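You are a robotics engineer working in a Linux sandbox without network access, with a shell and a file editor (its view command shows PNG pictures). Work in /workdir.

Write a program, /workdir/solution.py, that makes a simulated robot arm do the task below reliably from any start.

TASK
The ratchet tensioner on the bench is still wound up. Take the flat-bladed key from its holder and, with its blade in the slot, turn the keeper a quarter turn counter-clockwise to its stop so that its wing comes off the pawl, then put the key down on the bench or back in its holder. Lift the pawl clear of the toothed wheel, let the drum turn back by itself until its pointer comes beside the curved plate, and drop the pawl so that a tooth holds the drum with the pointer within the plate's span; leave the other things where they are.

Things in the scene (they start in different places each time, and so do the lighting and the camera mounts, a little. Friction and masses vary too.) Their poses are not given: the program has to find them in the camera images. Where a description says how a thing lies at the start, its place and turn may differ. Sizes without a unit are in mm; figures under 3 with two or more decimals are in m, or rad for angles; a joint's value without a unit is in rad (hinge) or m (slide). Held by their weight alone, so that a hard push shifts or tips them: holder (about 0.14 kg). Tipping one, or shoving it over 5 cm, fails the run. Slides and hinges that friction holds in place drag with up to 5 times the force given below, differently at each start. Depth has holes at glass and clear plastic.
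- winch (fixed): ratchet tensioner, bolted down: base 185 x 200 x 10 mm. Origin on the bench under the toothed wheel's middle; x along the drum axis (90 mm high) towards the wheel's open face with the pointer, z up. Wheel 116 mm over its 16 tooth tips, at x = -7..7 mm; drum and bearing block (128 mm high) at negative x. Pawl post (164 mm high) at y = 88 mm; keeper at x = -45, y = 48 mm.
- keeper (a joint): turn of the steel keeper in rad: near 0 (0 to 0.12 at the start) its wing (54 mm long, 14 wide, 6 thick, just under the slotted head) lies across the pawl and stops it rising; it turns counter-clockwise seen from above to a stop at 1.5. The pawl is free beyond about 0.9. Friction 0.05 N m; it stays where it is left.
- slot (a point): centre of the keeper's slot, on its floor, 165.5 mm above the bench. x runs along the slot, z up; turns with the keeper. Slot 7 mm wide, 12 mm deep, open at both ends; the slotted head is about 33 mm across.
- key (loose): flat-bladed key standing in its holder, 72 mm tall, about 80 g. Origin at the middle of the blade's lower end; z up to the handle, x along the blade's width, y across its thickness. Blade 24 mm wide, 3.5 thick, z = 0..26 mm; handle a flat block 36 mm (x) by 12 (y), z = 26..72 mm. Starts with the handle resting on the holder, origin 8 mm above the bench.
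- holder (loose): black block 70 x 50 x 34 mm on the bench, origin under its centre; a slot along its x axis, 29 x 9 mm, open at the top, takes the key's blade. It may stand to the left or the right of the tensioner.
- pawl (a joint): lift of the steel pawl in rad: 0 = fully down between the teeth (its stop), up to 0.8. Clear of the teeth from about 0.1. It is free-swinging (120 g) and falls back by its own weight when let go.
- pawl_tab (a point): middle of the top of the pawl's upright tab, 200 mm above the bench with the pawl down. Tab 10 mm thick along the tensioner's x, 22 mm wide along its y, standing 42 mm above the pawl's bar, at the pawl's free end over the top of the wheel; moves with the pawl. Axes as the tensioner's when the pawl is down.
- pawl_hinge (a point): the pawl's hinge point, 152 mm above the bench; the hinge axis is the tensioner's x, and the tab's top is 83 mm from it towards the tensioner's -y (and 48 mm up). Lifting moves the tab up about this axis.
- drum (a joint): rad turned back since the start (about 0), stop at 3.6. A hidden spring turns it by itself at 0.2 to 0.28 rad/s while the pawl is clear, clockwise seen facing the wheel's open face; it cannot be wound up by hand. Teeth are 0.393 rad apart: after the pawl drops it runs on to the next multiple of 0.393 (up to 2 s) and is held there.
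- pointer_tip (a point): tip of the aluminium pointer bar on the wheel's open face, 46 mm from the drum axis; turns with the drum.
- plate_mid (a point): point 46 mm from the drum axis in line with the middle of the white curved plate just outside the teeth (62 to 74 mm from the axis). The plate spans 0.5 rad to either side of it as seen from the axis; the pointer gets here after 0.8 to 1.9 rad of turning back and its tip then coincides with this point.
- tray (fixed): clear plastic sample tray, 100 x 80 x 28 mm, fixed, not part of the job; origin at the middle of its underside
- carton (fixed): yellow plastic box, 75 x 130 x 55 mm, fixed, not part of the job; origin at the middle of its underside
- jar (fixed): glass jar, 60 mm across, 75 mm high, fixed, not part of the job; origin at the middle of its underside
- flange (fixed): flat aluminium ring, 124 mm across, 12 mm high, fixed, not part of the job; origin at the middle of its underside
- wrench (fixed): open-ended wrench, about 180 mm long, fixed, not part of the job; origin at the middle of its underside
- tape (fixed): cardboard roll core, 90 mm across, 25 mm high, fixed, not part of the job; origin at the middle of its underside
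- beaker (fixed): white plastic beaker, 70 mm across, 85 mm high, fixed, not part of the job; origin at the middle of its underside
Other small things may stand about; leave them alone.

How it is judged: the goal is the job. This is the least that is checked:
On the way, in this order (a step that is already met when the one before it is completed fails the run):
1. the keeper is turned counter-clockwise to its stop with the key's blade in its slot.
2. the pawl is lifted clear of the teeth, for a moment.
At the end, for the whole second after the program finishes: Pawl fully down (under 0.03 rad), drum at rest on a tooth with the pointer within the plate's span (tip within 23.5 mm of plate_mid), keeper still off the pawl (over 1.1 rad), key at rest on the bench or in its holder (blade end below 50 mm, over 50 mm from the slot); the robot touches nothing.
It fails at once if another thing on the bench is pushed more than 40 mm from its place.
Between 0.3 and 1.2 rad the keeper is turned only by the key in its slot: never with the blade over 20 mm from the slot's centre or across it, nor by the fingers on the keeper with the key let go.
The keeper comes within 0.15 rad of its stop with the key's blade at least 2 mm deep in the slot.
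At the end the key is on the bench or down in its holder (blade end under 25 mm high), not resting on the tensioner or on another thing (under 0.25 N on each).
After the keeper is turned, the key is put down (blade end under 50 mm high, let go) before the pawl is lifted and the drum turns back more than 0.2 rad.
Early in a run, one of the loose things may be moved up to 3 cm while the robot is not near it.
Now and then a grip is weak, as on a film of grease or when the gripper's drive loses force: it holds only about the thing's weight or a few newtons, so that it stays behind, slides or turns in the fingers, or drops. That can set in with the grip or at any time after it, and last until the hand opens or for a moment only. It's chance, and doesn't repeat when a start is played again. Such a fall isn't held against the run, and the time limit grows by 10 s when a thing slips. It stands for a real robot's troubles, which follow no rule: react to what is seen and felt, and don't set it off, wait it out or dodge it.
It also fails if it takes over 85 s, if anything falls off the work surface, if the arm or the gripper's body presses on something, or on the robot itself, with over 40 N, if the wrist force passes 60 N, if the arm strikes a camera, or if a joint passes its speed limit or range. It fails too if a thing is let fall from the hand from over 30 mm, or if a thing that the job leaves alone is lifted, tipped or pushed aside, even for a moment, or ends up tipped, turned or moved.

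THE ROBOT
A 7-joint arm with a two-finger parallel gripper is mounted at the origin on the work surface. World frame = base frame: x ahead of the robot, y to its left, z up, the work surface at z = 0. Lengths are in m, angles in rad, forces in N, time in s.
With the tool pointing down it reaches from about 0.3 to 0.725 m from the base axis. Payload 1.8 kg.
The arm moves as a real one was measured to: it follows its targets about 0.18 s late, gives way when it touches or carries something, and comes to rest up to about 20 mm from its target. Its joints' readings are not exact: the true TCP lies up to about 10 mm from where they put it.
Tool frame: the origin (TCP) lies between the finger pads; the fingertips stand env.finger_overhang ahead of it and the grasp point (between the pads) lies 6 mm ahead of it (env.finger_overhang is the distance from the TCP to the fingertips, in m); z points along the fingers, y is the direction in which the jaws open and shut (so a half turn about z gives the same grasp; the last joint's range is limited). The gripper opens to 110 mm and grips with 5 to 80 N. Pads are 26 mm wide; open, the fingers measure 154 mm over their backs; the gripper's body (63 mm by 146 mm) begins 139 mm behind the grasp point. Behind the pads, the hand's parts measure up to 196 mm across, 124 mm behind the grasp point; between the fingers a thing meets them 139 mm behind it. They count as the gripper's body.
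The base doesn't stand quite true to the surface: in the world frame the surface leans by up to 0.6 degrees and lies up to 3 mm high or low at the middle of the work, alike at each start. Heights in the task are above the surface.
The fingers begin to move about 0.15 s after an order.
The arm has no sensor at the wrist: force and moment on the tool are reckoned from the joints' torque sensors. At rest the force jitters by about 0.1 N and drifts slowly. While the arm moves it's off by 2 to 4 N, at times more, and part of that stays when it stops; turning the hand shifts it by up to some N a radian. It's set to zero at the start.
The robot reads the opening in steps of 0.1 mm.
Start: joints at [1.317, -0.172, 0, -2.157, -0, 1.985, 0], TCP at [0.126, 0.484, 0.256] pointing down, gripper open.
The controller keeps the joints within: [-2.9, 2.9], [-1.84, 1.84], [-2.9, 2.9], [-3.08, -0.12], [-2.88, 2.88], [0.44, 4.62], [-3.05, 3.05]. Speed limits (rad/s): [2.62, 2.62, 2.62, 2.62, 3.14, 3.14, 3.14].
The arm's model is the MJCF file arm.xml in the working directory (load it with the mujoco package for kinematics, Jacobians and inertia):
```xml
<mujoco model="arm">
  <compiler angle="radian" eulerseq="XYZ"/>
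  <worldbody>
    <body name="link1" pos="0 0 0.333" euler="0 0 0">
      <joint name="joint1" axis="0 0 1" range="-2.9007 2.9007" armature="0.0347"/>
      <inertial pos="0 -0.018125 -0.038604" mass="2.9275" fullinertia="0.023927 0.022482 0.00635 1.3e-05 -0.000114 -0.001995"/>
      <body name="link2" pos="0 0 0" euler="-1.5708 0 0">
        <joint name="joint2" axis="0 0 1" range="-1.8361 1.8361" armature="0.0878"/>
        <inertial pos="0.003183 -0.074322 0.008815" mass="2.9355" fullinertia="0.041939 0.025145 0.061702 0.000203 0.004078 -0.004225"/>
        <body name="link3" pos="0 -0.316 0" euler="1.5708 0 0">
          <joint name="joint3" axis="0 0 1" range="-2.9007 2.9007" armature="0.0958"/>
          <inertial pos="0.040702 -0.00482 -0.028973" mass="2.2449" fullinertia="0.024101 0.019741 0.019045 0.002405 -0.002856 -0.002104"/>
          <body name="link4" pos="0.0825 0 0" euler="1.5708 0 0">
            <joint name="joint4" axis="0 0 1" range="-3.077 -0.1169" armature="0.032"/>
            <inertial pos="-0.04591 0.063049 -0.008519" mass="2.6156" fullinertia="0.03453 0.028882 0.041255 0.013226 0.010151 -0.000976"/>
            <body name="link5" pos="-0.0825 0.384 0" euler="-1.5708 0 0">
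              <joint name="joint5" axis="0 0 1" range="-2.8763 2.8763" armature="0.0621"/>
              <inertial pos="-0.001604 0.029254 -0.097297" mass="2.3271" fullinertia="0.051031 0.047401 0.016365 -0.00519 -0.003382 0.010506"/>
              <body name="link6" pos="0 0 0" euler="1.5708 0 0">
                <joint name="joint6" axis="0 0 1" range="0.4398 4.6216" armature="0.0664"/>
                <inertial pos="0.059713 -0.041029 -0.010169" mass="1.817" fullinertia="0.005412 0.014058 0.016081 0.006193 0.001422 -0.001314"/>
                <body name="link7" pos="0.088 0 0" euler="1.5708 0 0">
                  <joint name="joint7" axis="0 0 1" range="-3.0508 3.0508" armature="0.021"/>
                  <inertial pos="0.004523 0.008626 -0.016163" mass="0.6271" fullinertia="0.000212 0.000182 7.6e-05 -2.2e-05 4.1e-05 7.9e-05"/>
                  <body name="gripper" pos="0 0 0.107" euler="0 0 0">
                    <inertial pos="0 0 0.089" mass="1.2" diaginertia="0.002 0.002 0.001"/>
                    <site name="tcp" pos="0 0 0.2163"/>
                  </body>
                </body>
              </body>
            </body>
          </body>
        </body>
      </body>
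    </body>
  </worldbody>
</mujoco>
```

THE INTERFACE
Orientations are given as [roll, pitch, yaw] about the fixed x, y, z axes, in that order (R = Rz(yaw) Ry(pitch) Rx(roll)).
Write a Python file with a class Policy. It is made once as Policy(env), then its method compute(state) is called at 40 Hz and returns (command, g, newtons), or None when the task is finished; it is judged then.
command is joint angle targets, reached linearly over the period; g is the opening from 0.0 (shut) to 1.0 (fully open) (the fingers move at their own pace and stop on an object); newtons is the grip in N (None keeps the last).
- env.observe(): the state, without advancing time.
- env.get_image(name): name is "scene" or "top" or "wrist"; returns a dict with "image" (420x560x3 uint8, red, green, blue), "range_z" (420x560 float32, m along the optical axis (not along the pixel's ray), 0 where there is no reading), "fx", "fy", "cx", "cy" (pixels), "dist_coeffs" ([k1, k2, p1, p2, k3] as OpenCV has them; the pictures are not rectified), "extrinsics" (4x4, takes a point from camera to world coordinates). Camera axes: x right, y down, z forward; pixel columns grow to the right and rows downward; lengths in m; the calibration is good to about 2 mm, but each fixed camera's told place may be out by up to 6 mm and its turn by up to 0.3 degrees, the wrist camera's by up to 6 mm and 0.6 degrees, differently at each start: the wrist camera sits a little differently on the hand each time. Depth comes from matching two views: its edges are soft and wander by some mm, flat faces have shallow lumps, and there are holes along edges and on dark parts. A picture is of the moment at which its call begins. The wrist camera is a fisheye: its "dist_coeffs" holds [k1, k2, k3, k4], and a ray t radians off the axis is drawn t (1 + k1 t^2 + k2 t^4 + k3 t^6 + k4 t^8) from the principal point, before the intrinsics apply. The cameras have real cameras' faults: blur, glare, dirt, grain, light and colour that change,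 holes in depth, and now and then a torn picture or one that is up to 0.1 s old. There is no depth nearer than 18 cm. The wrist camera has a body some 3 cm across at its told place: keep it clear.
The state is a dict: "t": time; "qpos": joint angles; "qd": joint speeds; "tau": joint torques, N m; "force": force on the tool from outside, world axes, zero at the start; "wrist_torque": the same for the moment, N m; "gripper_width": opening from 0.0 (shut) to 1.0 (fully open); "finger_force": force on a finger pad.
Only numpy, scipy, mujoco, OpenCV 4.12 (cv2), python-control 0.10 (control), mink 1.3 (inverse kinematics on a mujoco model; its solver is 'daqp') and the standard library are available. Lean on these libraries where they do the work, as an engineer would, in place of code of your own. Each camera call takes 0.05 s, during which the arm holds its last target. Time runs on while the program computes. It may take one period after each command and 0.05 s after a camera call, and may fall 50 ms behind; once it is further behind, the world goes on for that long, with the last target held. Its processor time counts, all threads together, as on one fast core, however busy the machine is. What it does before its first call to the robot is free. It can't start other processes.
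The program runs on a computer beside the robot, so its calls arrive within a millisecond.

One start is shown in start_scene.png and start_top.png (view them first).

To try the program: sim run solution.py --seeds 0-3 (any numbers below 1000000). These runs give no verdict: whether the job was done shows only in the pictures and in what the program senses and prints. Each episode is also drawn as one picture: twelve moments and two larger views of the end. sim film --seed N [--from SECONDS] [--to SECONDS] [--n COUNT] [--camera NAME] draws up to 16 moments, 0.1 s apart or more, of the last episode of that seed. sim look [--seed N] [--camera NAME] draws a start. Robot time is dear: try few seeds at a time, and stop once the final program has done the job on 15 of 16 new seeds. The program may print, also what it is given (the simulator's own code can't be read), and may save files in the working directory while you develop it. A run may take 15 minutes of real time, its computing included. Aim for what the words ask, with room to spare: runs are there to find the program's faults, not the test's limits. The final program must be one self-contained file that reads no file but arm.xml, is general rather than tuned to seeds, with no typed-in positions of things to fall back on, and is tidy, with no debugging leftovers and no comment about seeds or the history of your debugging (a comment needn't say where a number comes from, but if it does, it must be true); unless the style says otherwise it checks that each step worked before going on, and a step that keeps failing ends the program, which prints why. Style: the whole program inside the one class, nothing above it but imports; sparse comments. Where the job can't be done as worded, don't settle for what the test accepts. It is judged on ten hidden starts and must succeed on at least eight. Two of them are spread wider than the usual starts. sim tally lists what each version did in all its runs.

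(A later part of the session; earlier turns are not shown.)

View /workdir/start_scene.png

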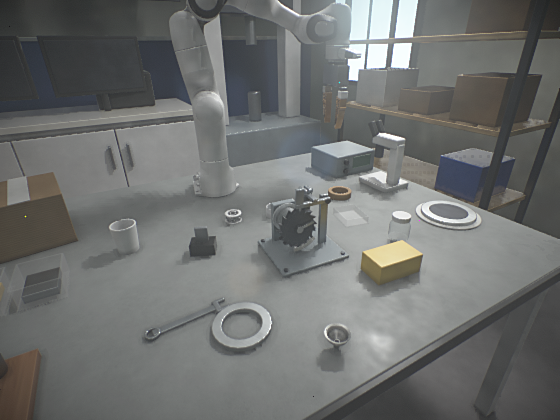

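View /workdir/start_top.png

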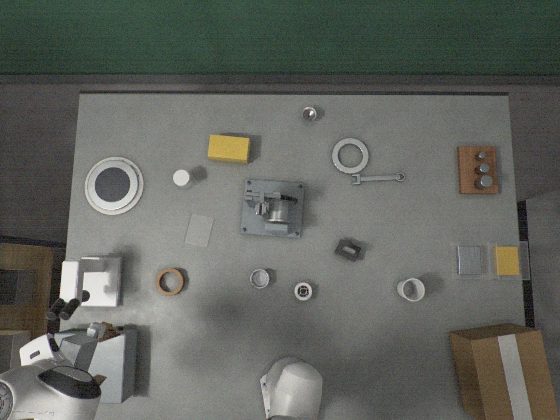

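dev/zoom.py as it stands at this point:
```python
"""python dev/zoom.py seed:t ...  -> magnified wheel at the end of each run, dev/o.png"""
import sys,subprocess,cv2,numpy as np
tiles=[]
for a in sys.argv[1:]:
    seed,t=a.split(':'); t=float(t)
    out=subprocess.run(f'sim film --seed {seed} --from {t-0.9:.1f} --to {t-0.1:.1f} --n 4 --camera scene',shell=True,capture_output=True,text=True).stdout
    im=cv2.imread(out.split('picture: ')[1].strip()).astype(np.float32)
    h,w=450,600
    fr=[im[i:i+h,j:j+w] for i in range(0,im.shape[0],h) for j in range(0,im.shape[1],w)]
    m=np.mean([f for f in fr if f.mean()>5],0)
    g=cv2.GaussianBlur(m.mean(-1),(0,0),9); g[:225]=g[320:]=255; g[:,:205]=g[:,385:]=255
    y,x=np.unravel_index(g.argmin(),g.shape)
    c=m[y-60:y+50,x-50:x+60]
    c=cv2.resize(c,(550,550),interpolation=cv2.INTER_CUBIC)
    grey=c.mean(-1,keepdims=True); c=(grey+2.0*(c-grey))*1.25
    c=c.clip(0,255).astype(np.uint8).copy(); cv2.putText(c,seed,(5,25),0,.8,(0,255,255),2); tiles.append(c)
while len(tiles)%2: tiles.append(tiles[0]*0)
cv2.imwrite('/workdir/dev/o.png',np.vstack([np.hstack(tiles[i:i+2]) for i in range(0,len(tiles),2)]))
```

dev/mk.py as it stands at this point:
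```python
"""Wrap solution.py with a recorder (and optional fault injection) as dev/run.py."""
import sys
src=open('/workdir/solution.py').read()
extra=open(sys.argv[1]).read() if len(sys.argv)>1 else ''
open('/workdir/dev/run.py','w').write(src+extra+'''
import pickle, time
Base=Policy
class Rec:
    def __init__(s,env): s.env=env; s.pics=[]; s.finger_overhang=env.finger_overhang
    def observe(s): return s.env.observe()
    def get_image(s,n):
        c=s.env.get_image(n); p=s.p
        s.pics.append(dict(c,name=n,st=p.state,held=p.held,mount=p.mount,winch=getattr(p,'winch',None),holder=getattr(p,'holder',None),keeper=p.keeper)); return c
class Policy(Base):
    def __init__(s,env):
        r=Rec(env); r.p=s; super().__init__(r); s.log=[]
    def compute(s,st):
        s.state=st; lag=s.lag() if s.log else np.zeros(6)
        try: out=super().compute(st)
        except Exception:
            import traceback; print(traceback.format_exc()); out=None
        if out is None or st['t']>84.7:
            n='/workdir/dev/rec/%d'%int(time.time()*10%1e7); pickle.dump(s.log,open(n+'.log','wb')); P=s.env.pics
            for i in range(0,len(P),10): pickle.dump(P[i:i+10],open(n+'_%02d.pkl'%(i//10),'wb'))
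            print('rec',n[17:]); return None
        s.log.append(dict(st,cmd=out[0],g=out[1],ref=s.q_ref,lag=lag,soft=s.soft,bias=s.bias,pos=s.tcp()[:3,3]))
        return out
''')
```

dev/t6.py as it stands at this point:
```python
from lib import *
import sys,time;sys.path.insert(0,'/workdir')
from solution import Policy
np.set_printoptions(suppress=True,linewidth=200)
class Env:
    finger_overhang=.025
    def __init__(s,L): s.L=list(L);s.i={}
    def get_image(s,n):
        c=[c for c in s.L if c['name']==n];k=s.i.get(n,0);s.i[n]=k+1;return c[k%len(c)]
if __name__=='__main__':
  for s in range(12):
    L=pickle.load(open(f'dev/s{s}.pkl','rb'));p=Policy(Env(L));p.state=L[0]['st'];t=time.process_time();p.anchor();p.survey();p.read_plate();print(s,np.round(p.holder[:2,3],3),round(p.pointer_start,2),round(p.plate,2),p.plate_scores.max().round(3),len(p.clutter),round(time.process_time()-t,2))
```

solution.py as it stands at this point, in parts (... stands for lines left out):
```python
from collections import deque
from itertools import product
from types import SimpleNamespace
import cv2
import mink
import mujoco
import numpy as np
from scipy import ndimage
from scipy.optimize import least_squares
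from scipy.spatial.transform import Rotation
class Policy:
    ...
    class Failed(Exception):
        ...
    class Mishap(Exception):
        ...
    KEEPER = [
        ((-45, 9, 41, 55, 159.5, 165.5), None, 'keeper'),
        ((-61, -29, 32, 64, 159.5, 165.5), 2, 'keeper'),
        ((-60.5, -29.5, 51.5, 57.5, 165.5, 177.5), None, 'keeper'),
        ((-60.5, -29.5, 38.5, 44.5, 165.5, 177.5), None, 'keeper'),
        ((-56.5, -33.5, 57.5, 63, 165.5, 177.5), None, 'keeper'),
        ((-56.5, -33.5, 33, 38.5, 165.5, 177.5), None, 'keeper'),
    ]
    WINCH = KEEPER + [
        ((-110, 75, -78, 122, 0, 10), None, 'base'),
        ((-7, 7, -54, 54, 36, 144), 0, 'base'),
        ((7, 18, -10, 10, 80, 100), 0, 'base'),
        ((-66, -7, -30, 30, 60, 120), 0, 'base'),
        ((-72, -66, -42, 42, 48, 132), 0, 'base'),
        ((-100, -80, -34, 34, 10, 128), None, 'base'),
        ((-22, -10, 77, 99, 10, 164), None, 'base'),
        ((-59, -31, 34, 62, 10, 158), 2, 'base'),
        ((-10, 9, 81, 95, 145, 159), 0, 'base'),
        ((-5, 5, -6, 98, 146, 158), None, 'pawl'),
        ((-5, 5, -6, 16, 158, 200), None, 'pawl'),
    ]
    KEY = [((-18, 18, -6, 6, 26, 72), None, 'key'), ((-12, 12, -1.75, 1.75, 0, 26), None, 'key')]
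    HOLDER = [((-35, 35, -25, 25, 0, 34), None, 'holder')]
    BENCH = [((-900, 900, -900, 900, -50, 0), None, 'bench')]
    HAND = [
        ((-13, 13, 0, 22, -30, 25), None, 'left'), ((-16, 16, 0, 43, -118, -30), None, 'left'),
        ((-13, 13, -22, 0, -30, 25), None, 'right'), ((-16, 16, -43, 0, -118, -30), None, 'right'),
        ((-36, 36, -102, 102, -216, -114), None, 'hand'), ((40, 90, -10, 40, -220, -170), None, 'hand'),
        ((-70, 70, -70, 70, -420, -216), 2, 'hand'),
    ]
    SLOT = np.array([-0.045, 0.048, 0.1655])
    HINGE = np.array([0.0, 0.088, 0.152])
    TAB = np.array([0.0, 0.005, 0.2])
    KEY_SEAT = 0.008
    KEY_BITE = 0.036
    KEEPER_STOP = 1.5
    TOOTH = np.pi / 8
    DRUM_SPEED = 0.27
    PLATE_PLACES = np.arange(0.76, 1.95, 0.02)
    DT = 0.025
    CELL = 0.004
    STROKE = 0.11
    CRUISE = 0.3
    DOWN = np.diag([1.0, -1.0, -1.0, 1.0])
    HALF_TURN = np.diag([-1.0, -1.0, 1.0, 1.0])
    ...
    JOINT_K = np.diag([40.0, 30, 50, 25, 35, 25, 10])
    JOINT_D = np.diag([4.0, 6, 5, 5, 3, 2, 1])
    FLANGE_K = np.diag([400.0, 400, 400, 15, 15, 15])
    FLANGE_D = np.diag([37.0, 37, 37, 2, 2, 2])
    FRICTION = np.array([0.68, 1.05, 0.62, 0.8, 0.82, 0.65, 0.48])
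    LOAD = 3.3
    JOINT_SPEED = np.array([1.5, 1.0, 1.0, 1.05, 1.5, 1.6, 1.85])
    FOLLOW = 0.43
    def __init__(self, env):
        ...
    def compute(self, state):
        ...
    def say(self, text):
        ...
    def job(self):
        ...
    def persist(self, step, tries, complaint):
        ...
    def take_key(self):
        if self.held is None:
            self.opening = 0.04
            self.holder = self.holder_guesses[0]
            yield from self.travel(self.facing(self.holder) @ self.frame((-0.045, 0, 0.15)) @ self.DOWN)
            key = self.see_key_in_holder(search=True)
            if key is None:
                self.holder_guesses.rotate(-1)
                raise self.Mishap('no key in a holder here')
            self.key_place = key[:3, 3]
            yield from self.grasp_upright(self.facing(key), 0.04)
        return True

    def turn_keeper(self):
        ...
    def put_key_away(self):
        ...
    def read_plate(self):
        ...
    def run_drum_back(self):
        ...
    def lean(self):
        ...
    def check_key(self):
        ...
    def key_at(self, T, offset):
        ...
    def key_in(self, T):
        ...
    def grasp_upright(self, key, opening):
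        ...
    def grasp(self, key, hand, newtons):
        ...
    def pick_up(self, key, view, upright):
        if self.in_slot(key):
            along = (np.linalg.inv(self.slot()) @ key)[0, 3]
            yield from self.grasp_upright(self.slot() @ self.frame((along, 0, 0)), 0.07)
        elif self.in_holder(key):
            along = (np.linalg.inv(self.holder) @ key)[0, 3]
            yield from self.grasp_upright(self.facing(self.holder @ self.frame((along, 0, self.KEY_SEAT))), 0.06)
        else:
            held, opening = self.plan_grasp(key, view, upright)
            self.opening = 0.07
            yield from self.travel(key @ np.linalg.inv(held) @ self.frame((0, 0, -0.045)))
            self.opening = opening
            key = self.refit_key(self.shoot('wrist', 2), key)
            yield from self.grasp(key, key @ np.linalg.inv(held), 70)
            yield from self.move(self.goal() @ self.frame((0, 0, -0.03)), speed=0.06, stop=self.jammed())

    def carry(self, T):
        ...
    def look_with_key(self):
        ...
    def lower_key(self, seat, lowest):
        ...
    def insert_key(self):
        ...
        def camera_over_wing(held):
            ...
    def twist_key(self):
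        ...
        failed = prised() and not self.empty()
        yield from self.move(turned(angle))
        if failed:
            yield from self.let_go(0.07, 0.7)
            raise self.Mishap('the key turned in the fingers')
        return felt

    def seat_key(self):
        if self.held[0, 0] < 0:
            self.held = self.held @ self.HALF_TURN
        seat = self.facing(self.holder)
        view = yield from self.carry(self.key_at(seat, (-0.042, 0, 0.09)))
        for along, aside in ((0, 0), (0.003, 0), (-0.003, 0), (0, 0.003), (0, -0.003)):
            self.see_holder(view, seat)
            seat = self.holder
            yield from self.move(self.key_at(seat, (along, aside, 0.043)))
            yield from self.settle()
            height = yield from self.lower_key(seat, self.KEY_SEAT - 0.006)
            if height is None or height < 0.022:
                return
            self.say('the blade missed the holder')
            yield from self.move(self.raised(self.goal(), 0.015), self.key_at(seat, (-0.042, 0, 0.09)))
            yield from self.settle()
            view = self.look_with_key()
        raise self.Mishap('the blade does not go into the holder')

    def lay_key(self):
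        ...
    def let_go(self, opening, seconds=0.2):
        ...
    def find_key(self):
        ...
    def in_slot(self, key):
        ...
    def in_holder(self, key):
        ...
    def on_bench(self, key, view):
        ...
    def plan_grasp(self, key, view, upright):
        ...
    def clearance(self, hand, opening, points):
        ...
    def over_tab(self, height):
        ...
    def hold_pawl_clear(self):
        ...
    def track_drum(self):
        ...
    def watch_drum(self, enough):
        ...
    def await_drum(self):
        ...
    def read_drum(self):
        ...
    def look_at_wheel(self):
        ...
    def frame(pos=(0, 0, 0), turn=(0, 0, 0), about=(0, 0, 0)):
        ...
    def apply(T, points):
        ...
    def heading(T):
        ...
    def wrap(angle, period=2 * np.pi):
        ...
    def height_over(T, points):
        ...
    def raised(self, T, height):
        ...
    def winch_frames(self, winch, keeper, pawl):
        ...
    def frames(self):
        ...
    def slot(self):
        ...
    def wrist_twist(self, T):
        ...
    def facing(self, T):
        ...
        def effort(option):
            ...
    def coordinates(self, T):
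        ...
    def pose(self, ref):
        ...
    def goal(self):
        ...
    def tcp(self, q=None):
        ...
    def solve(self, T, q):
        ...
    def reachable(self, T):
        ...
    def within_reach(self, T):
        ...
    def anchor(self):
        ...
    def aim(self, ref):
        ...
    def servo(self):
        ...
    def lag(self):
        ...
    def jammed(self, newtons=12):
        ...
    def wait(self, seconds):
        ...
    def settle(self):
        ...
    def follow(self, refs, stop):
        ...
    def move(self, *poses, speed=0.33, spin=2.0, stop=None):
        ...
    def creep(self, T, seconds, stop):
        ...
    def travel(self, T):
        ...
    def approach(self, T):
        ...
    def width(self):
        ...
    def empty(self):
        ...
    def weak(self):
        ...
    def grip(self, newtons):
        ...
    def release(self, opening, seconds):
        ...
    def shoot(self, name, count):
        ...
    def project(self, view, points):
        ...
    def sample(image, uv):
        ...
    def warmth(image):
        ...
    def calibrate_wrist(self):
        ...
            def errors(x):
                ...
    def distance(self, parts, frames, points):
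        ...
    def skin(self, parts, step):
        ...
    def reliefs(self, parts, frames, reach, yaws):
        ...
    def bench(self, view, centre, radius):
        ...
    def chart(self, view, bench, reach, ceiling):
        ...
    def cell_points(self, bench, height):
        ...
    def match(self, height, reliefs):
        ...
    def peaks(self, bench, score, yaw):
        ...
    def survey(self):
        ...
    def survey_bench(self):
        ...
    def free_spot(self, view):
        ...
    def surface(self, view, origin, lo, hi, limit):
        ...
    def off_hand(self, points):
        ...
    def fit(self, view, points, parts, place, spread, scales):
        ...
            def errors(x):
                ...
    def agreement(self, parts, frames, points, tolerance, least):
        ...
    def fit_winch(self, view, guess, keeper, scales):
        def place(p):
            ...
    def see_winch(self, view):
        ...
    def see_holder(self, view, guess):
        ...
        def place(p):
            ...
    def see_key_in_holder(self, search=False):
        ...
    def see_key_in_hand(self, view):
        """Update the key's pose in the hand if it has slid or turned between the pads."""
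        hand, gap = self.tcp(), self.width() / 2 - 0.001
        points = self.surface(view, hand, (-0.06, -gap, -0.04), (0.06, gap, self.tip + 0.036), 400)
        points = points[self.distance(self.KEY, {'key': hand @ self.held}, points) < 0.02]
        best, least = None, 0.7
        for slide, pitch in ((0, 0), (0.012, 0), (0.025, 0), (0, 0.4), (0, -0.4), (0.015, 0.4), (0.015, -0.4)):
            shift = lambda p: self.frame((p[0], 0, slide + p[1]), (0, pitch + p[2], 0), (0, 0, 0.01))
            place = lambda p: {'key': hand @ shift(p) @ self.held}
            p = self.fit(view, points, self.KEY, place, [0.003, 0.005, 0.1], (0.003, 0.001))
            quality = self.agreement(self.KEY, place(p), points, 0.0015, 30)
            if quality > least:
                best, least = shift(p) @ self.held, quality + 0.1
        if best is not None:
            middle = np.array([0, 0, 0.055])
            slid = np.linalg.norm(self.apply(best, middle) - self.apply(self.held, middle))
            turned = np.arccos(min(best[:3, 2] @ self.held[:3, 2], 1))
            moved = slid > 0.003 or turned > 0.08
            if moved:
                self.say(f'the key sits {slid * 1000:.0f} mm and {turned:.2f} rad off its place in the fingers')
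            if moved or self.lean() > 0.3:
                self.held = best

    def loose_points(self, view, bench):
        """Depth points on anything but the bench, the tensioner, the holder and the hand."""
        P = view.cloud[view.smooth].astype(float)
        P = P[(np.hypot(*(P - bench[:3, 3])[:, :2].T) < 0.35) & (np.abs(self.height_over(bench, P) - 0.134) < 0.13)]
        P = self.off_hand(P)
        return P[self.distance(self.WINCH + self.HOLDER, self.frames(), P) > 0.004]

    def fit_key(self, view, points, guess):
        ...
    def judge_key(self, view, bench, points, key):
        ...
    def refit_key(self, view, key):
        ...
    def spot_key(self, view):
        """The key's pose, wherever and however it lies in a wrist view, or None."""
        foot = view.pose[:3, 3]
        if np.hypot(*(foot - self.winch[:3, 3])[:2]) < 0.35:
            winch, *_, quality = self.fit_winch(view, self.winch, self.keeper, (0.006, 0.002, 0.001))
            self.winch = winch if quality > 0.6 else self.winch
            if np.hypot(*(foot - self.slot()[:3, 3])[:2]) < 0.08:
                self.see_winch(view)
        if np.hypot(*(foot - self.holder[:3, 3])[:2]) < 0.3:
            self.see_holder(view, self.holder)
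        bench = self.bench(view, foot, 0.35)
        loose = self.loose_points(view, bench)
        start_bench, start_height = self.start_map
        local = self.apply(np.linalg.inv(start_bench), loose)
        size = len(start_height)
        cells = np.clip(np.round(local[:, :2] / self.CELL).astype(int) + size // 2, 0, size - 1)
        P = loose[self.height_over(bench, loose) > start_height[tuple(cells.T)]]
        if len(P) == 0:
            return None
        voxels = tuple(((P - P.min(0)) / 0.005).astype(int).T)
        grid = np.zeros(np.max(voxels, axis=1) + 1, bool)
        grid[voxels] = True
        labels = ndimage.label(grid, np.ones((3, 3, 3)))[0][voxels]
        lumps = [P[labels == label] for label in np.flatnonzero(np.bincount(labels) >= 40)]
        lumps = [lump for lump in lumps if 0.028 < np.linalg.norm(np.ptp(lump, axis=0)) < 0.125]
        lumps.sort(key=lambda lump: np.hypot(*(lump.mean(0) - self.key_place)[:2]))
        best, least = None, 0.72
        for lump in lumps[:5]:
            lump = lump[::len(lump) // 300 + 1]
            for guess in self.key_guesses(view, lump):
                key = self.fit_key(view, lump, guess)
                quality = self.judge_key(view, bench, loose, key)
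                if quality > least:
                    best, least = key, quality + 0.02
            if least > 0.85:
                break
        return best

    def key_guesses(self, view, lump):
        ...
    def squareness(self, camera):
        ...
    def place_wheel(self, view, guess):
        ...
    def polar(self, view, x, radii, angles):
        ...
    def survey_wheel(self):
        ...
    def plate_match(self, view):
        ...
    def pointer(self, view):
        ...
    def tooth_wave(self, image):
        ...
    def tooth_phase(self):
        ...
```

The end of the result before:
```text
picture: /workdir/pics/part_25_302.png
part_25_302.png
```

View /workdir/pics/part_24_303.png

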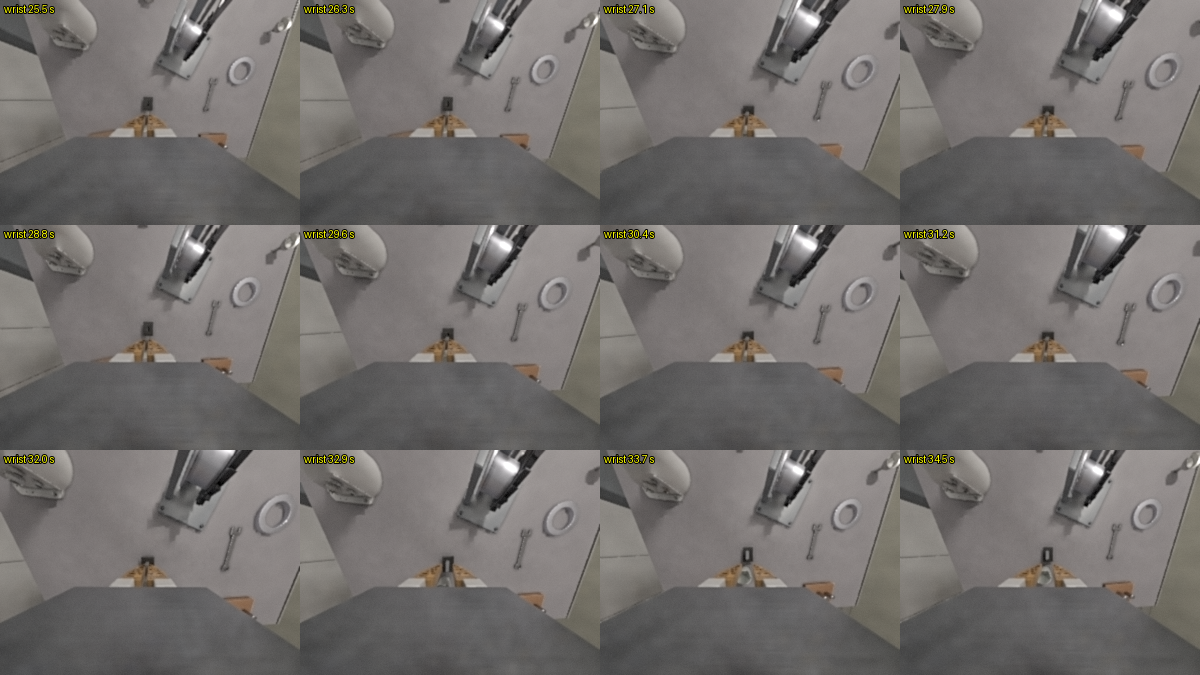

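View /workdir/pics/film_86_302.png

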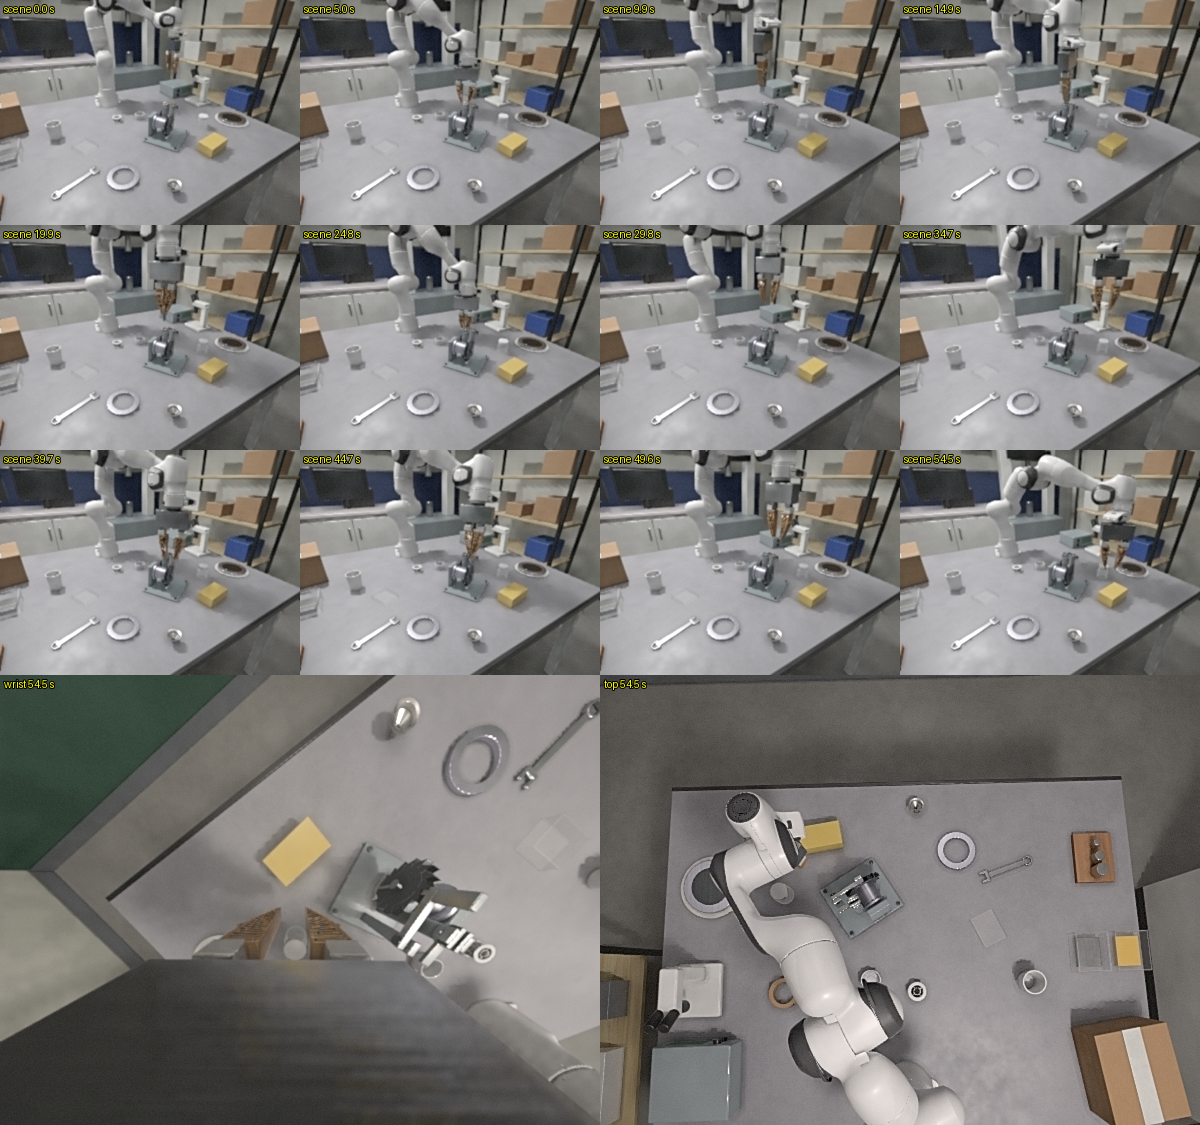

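```bash
cd /workdir && python -c "
import cv2
im=cv2.imread('pics/part_25_302.png')[165:275,345:475];cv2.imwrite('dev/o2.png',cv2.convertScaleAbs(cv2.resize(im,None,fx=6,fy=6,interpolation=cv2.INTER_CUBIC),alpha=1.5))"; sim run solution.py --seeds 304-307
```

View /workdir/dev/o2.png

```text
seed 304: ran (49.11 s, 1.36 s of it while the program computed)
  peaks (forces smoothed over 0.04 s; joint_speed as a share of its limit): {'wrist_N': 7.54, 'joint_speed': 0.48}
  printed:
     19.8 s  keeper at 1.56 rad
     25.4 s  the blade missed the holder
     29.1 s  the blade missed the holder
     36.2 s  key back in its holder
     47.6 s  pointer at 0.74 rad in the scene camera
     47.6 s  pawl down, drum at 0.79 rad, plate at 0.92 rad
     47.6 s  done
seed 305: ran (50.24 s, 1.79 s of it while the program computed)
  peaks (forces smoothed over 0.04 s; joint_speed as a share of its limit): {'wrist_N': 6.65, 'joint_speed': 0.67}
  printed:
     13.7 s  the key sits 4 mm and 0.03 rad off its place in the fingers
     22.8 s  keeper at 1.51 rad
     27.7 s  the blade missed the holder
     34.2 s  key back in its holder
     48.6 s  pointer at 1.50 rad in the scene camera
     48.6 s  pawl down, drum at 1.57 rad, plate at 1.64 rad
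     48.6 s  done
seed 306: ran (42.72 s, 1.77 s of it while the program computed)
  peaks (forces smoothed over 0.04 s; joint_speed as a share of its limit): {'wrist_N': 10.24, 'joint_speed': 0.59}
  printed:
     22.0 s  keeper at 1.56 rad
     30.1 s  key back in its holder
     41.1 s  pointer at 0.80 rad in the scene camera
     41.1 s  pawl down, drum at 0.79 rad, plate at 0.80 rad
     41.1 s  done
seed 307: ran (46.68 s, 1.25 s of it while the program computed)
  peaks (forces smoothed over 0.04 s; joint_speed as a share of its limit): {'wrist_N': 8.27, 'joint_speed': 0.64}
  printed:
     21.6 s  keeper at 1.52 rad
     30.2 s  key back in its holder
     45.0 s  pointer at 1.48 rad in the scene camera
     45.0 s  pawl down, drum at 1.57 rad, plate at 1.52 rad
     45.0 s  done
seed 304 drawn, picture: /workdir/pics/film_90_304.png
seed 305 drawn, picture: /workdir/pics/film_90_305.png
seed 306 drawn, picture: /workdir/pics/film_90_306.png
seed 307 drawn, picture: /workdir/pics/film_90_307.png
4 run
```

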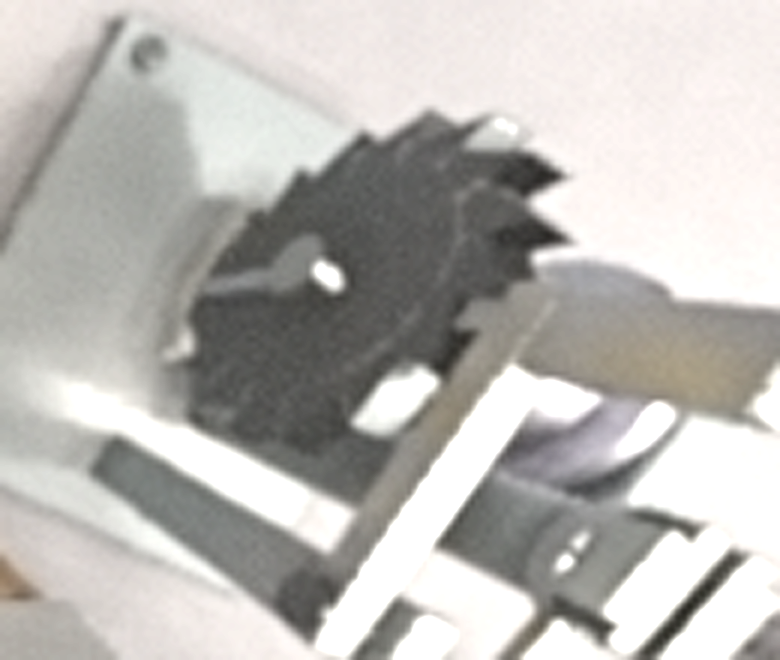

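```bash
cd /workdir && python dev/zoom.py 304:49.1 305:50.2 306:42.7 307:46.6; cp dev/o.png dev/o2.png; python dev/mk.py dev/verb.py; sim run dev/run.py --seeds 304
```

View /workdir/dev/o2.png

```text
seed 304: ran (42.4 s, 2.2 s of it while the program computed)
  peaks (forces smoothed over 0.04 s; joint_speed as a share of its limit): {'wrist_N': 7.54, 'joint_speed': 0.48}
  printed:
      5.3 s    holder [451.3 338.4   1.3] 1.184 True
     11.3 s    slot [525.7 112.9 165.2] yaw 0.106 keeper 0.060 pawl -0.002
     13.1 s    slot [524.8 114.  165.3] yaw 0.103 keeper 0.042 pawl 0.004
     15.4 s    touch 0.2
     19.0 s    felt True
     20.7 s    slot [524.8 111.6 164.6] yaw 0.107 keeper 1.527 pawl 0.006
     20.7 s  keeper at 1.53 rad
     23.3 s    holder [450.2 338.1   1.3] 1.166 True
     26.7 s    touch 8.3
     29.3 s    holder [449.6 338.5   1.4] 1.138 True
     29.3 s  key back in its holder
     33.3 s    slot [523.9 111.1 164.1] yaw 0.113 keeper 1.489 pawl 0.002
     38.6 s    drum at drop 0.56 for 0.79
     40.8 s    slot [523.9 110.9 164.1] yaw 0.111 keeper 1.528 pawl 0.005
     40.8 s  pointer at 0.76 rad in the scene camera
     40.8 s  pawl down, drum at 0.79 rad, plate at 0.92 rad
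     40.8 s  done
    rec 2235797
seed 304 drawn, picture: /workdir/pics/film_91_304.png
1 run
```

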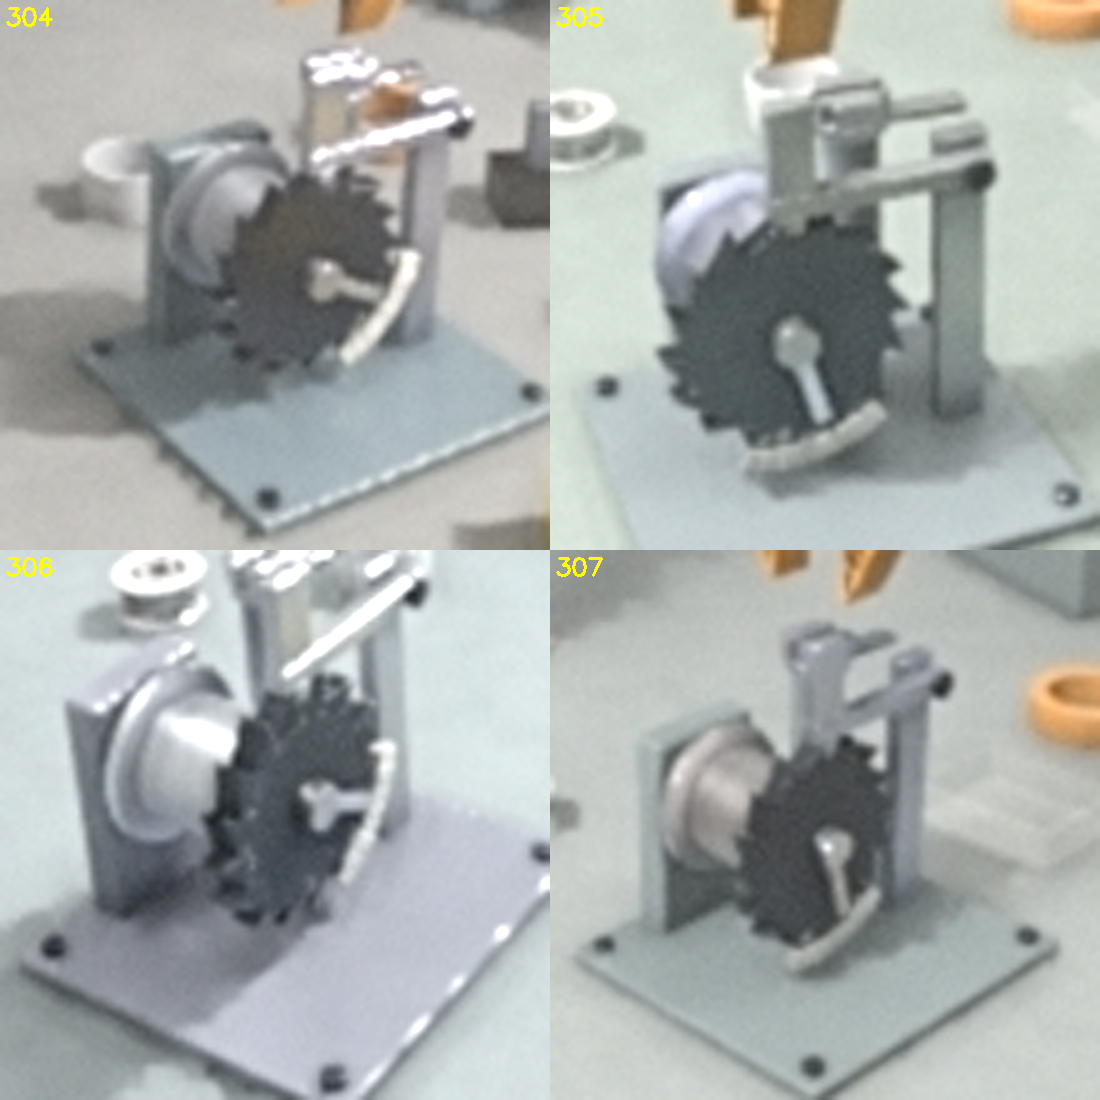

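```bash
cd /workdir && cat > dev/t32.py <<'E'
from t6 import *
import io,contextlib
class Q(Policy):
    def say(s,t): pass
for n in (2235797,2229359,2229215,2229346,2229293,2230638,2231023,2217031,2213782,2210620,2209632):
    log,P=load(n);p=Q(Env(P));p.state=log[0];p.anchor();p.calibrate_wrist();G={}
    for c in [c for c in P if c['name']=='wrist'][3:]: G.setdefault(c['st']['t'],[]).append(c)
    o=[];H=[]
    for c in G.values():
        p.env=Env(c);p.state=c[0]['st'];p.held=c[0]['held'];p.holder=c[0]['holder'];p.winch=c[0]['winch'];p.keeper=c[0]['keeper'];v=p.shoot('wrist',2)
        if p.held is not None and not p.empty():
            used=p.held.copy();p.lean=lambda:1;p.see_key_in_hand(v);m=np.array([0,0,.055])
            o.append('used %s meas %s tip %s'%(np.round(used[:3,3][[0,2]]*1e3,1),np.round((p.apply(p.held,m)[[0,2]]-[0,.006])*1e3,1),np.round(p.held[0,3]*1e3,1)));p.held=used
        if p.tcp()[2,3]<.2 and np.hypot(*(p.tcp()-p.holder)[:2,3])<.08:
            if p.held is None: p.see_key_in_holder(not H)
            else: p.see_holder(v,p.holder)
            H.append(p.holder)
    print(n,[np.round(p.apply(np.linalg.inv(H[0]),h[:3,3])[:2]*1e3,1).tolist() for h in H[1:]]);print('   ','\n    '.join(o))
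E
python dev/t32.py
```

```text
2235797 [[-0.7, 0.9], [-0.5, 1.6]]
    used [ 0. 61.] meas [1.4 0.4] tip 2.7
    used [ 0. 61.] meas [1.3 0.3] tip 2.2
    used [ 0. 61.] meas [1.4 0.5] tip 2.7
    used [ 0. 61.] meas [1.3 0.3] tip 1.6
2229359 [[0.4, -0.6], [2.5, 0.0]]
    used [-0. 61.] meas [2.7 0.2] tip 3.3
    used [-0. 61.] meas [2.9 0.1] tip 3.5
    used [-0. 61.] meas [3.  0.1] tip 3.1
    used [-0. 61.] meas [2.9 0.2] tip 3.2
2229215 [[0.5, 0.2], [-1.3, 0.3]]
    used [ 0. 61.] meas [-0.4  3.7] tip -0.8
    used [-0.8 64.7] meas [-0.5  3.8] tip -0.3
    used [-0.8 64.7] meas [-0.2  3.6] tip -0.9
    used [-0.8 64.7] meas [-0.4  3.5] tip -1.4
2229346 [[-0.0, 1.9], [-0.7, 2.7]]
    used [ 0. 61.] meas [-1.1  0.8] tip 1.2
    used [ 0. 61.] meas [-0.9  0.6] tip -0.2
    used [-0. 61.] meas [-1.   0.3] tip -0.6
    used [-0. 61.] meas [-1.2  0.4] tip 0.3
2229293 [[-2.4, 1.4], [-1.4, 1.2]]
    used [ 0. 61.] meas [-2.2  2.9] tip 0.6
    used [ 0.6 63.8] meas [-1.7  2.8] tip 1.7
    used [ 0.6 63.8] meas [-1.7  3. ] tip 2.4
    used [ 0.6 63.8] meas [-2.   2.6] tip 0.2
2230638 [[-1.2, 2.3], [-1.1, 0.3]]
    used [-0. 61.] meas [3.5 0.1] tip 3.6
    used [ 3.6 61.1] meas [ 3.4 -0. ] tip 3.4
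    used [ 3.6 61.1] meas [ 3.4 -0.1] tip 3.2
    used [ 3.6 61.1] meas [ 3.4 -0.1] tip 3.6
2231023 [[-0.0, -0.0], [-1.8, -0.6]]
    used [-0. 61.] meas [1.4 0.2] tip 3.5
    used [-0. 61.] meas [ 1.2 -0.1] tip 2.5
    used [-0. 61.] meas [1.5 0.2] tip 3.3
    used [-0. 61.] meas [ 1.6 -0. ] tip 3.1
2217031 [[0.5, -1.2], [0.5, 0.3]]
    used [-0. 61.] meas [3.1 4.9] tip 0.2
    used [ 0.2 65.8] meas [2.9 5.1] tip 0.9
    used [ 0.2 65.8] meas [2.6 4.7] tip -1.7
    used [ 0.2 65.8] meas [2.4 4.7] tip -1.9
2213782 []
    used [ 0. 61.] meas [ 3. -0.] tip 2.5
    used [ 0. 61.] meas [ 3.1 -0.2] tip 2.3
    used [ 2.3 60.8] meas [3.  0.1] tip 3.2
2210620 [[-0.2, -1.6], [-0.0, -1.8]]
    used [ 0. 61.] meas [2.4 0.6] tip 2.8
    used [ 0. 61.] meas [2.4 0.8] tip 3.6
    used [ 0. 61.] meas [3.8 1.9] tip 3.6
2209632 [[2.0, 2.1], [2.2, 2.6]]
    used [-0. 61.] meas [3.  0.1] tip 4.2
    used [ 4.2 61.1] meas [2.8 0.1] tip 5.0
    used [ 4.2 61.1] meas [3.3 0.1] tip 4.6
    used [ 4.2 61.1] meas [2.9 0.1] tip 4.8
```

```bash
cd /workdir && cp solution.py dev/sol_v4.py && python - <<'E'
s=open('solution.py').read()
def r(a,b):
    global s
    assert s.count(a)==1,a
    s=s.replace(a,b)
r("""            self.key_place = key[:3, 3]
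            yield from self.grasp_upright(self.facing(key), 0.04)""","""            self.key_place, self.holder = key[:3, 3], self.facing(self.holder)
            yield from self.grasp_upright(self.facing(key), 0.04)""")
r("self.grasp_upright(self.facing(self.holder @ self.frame((along, 0, self.KEY_SEAT))), 0.06)","self.grasp_upright(self.holder @ self.frame((along, 0, self.KEY_SEAT)), 0.05)")
r("""    def seat_key(self):
""","""    def seat_key(self):
        \"\"\"Put the key back with the hand turned as when it took it, so that errors of sight cancel.\"\"\"
""")
r("        seat = self.facing(self.holder)\n","        seat = self.holder\n")
r("""            self.see_holder(view, seat)
            seat = self.holder
""","""            self.see_holder(view, seat)
            shift = (self.holder - seat)[:3, 3]
            seat = self.frame(-shift / 2) @ self.holder if np.linalg.norm(shift) < 0.005 else self.holder
""")
a=s.index("        best, least = None, 0.7\n");b=s.index("    def loose_points(")
s=s[:a]+'''        shifted = lambda p: self.frame((p[0], 0, p[1]), (0, p[2], 0), (0, 0, 0.01)) @ self.held
        best, least = np.zeros(3), 0.7
        for slide, pitch in ((0, 0), (0.012, 0), (0.025, 0), (0, 0.4), (0, -0.4), (0.015, 0.4), (0.015, -0.4)):
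            place = lambda p: {'key': hand @ shifted(p + [0, slide, pitch])}
            p = self.fit(view, points, self.KEY, place, [0.003, 0.005, 0.1], (0.003, 0.001))
            quality = self.agreement(self.KEY, place(p), points, 0.0015, 30)
            if quality > least:
                best, least = p + [0, slide, pitch], quality + 0.1
        sure = best * (np.abs(best) > [0.005, 0.0025, 0.07])
        if sure.any():
            self.say(f'the key slid {np.hypot(*sure[:2]) * 1000:.0f} mm and turned {abs(sure[2]):.2f} rad in the hand')
        self.held = shifted(best if self.lean() > 0.3 else sure)

'''+s[b:]
open('solution.py','w').write(s)
E
sed -n '/def see_key_in_hand/,/def loose_points/p' solution.py; awk 'length>120{print FNR": "length}' solution.py
sed -i 's/^    def say(s,t): pass/    def say(s,t): print("   >>",t)/; s/p.lean=lambda:1;//' dev/t32.py; python dev/t32.py | grep -v used
```

```text
    def see_key_in_hand(self, view):
        """Update the key's pose in the hand if it has slid or turned between the pads."""
        hand, gap = self.tcp(), self.width() / 2 - 0.001
        points = self.surface(view, hand, (-0.06, -gap, -0.04), (0.06, gap, self.tip + 0.036), 400)
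        points = points[self.distance(self.KEY, {'key': hand @ self.held}, points) < 0.02]
        shifted = lambda p: self.frame((p[0], 0, p[1]), (0, p[2], 0), (0, 0, 0.01)) @ self.held
        best, least = np.zeros(3), 0.7
        for slide, pitch in ((0, 0), (0.012, 0), (0.025, 0), (0, 0.4), (0, -0.4), (0.015, 0.4), (0.015, -0.4)):
            place = lambda p: {'key': hand @ shifted(p + [0, slide, pitch])}
            p = self.fit(view, points, self.KEY, place, [0.003, 0.005, 0.1], (0.003, 0.001))
            quality = self.agreement(self.KEY, place(p), points, 0.0015, 30)
            if quality > least:
                best, least = p + [0, slide, pitch], quality + 0.1
        sure = best * (np.abs(best) > [0.005, 0.0025, 0.07])
        if sure.any():
            self.say(f'the key slid {np.hypot(*sure[:2]) * 1000:.0f} mm and turned {abs(sure[2]):.2f} rad in the hand')
        self.held = shifted(best if self.lean() > 0.3 else sure)

    def loose_points(self, view, bench):
2235797 [[-0.7, 0.9], [-0.5, 1.6]]
2229359 [[0.4, -0.6], [2.5, 0.0]]
   >> the key slid 4 mm and turned 0.00 rad in the hand
2229215 [[0.5, 0.2], [-1.3, 0.3]]
2229346 [[-0.0, 1.9], [-0.7, 2.7]]
   >> the key slid 3 mm and turned 0.00 rad in the hand
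2229293 [[-2.4, 1.4], [-1.4, 1.2]]
2230638 [[-1.2, 2.3], [-1.1, 0.3]]
2231023 [[-0.0, -0.0], [-1.8, -0.6]]
   >> the key slid 5 mm and turned 0.00 rad in the hand
2217031 [[0.5, -1.2], [0.5, 0.3]]
2213782 []
2210620 [[-0.2, -1.6], [-0.0, -1.8]]
2209632 [[2.0, 2.1], [2.2, 2.6]]
```

```bash
cd /workdir && md5sum solution.py && sim run solution.py --seeds 400-403 | tee dev/b1.txt; python dev/zoom.py $(grep -oP 'seed \K\d+: ran \([\d.]+' dev/b1.txt | sed 's/ ran (//')
```

View /workdir/dev/o.png

```text
6161dff9fdc5e903036aa402c1034d41  solution.py
seed 400: ran (49.07 s, 1.64 s of it while the program computed)
  peaks (forces smoothed over 0.04 s; joint_speed as a share of its limit): {'wrist_N': 8.44, 'joint_speed': 0.61}
  printed:
     19.6 s  keeper at 1.53 rad
     24.8 s  the blade missed the holder
     27.9 s  the blade missed the holder
     34.4 s  key back in its holder
     47.4 s  pointer at 1.11 rad in the scene camera
     47.4 s  pawl down, drum at 1.18 rad, plate at 1.04 rad
     47.4 s  done
seed 401: ran (52.49 s, 2.22 s of it while the program computed)
  peaks (forces smoothed over 0.04 s; joint_speed as a share of its limit): {'wrist_N': 7.22, 'joint_speed': 0.61}
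  printed:
     19.4 s  keeper at 1.55 rad
     27.5 s  key back in its holder
     50.5 s  pointer at 1.66 rad in the wrist camera
     50.5 s  pawl down, drum at 1.57 rad, plate at 1.68 rad
     50.5 s  done
seed 402: ran (45.03 s, 1.93 s of it while the program computed)
  peaks (forces smoothed over 0.04 s; joint_speed as a share of its limit): {'wrist_N': 8.41, 'joint_speed': 0.6}
  printed:
     22.8 s  keeper at 1.53 rad
     31.2 s  key back in its holder
     43.4 s  pointer at 0.73 rad in the scene camera
     43.4 s  pawl down, drum at 0.79 rad, plate at 0.80 rad
     43.4 s  done
seed 403: ran (42.6 s, 1.57 s of it while the program computed)
  peaks (forces smoothed over 0.04 s; joint_speed as a share of its limit): {'wrist_N': 8.23, 'joint_speed': 0.59}
  printed:
     20.9 s  keeper at 1.55 rad
     28.7 s  key back in its holder
     40.8 s  pointer at 1.11 rad in the scene camera
     40.8 s  pawl down, drum at 1.18 rad, plate at 1.04 rad
     40.8 s  done
seed 400 drawn, picture: /workdir/pics/film_95_400.png
seed 401 drawn, picture: /workdir/pics/film_95_401.png
seed 402 drawn, picture: /workdir/pics/film_95_402.png
seed 403 drawn, picture: /workdir/pics/film_95_403.png
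4 run
```

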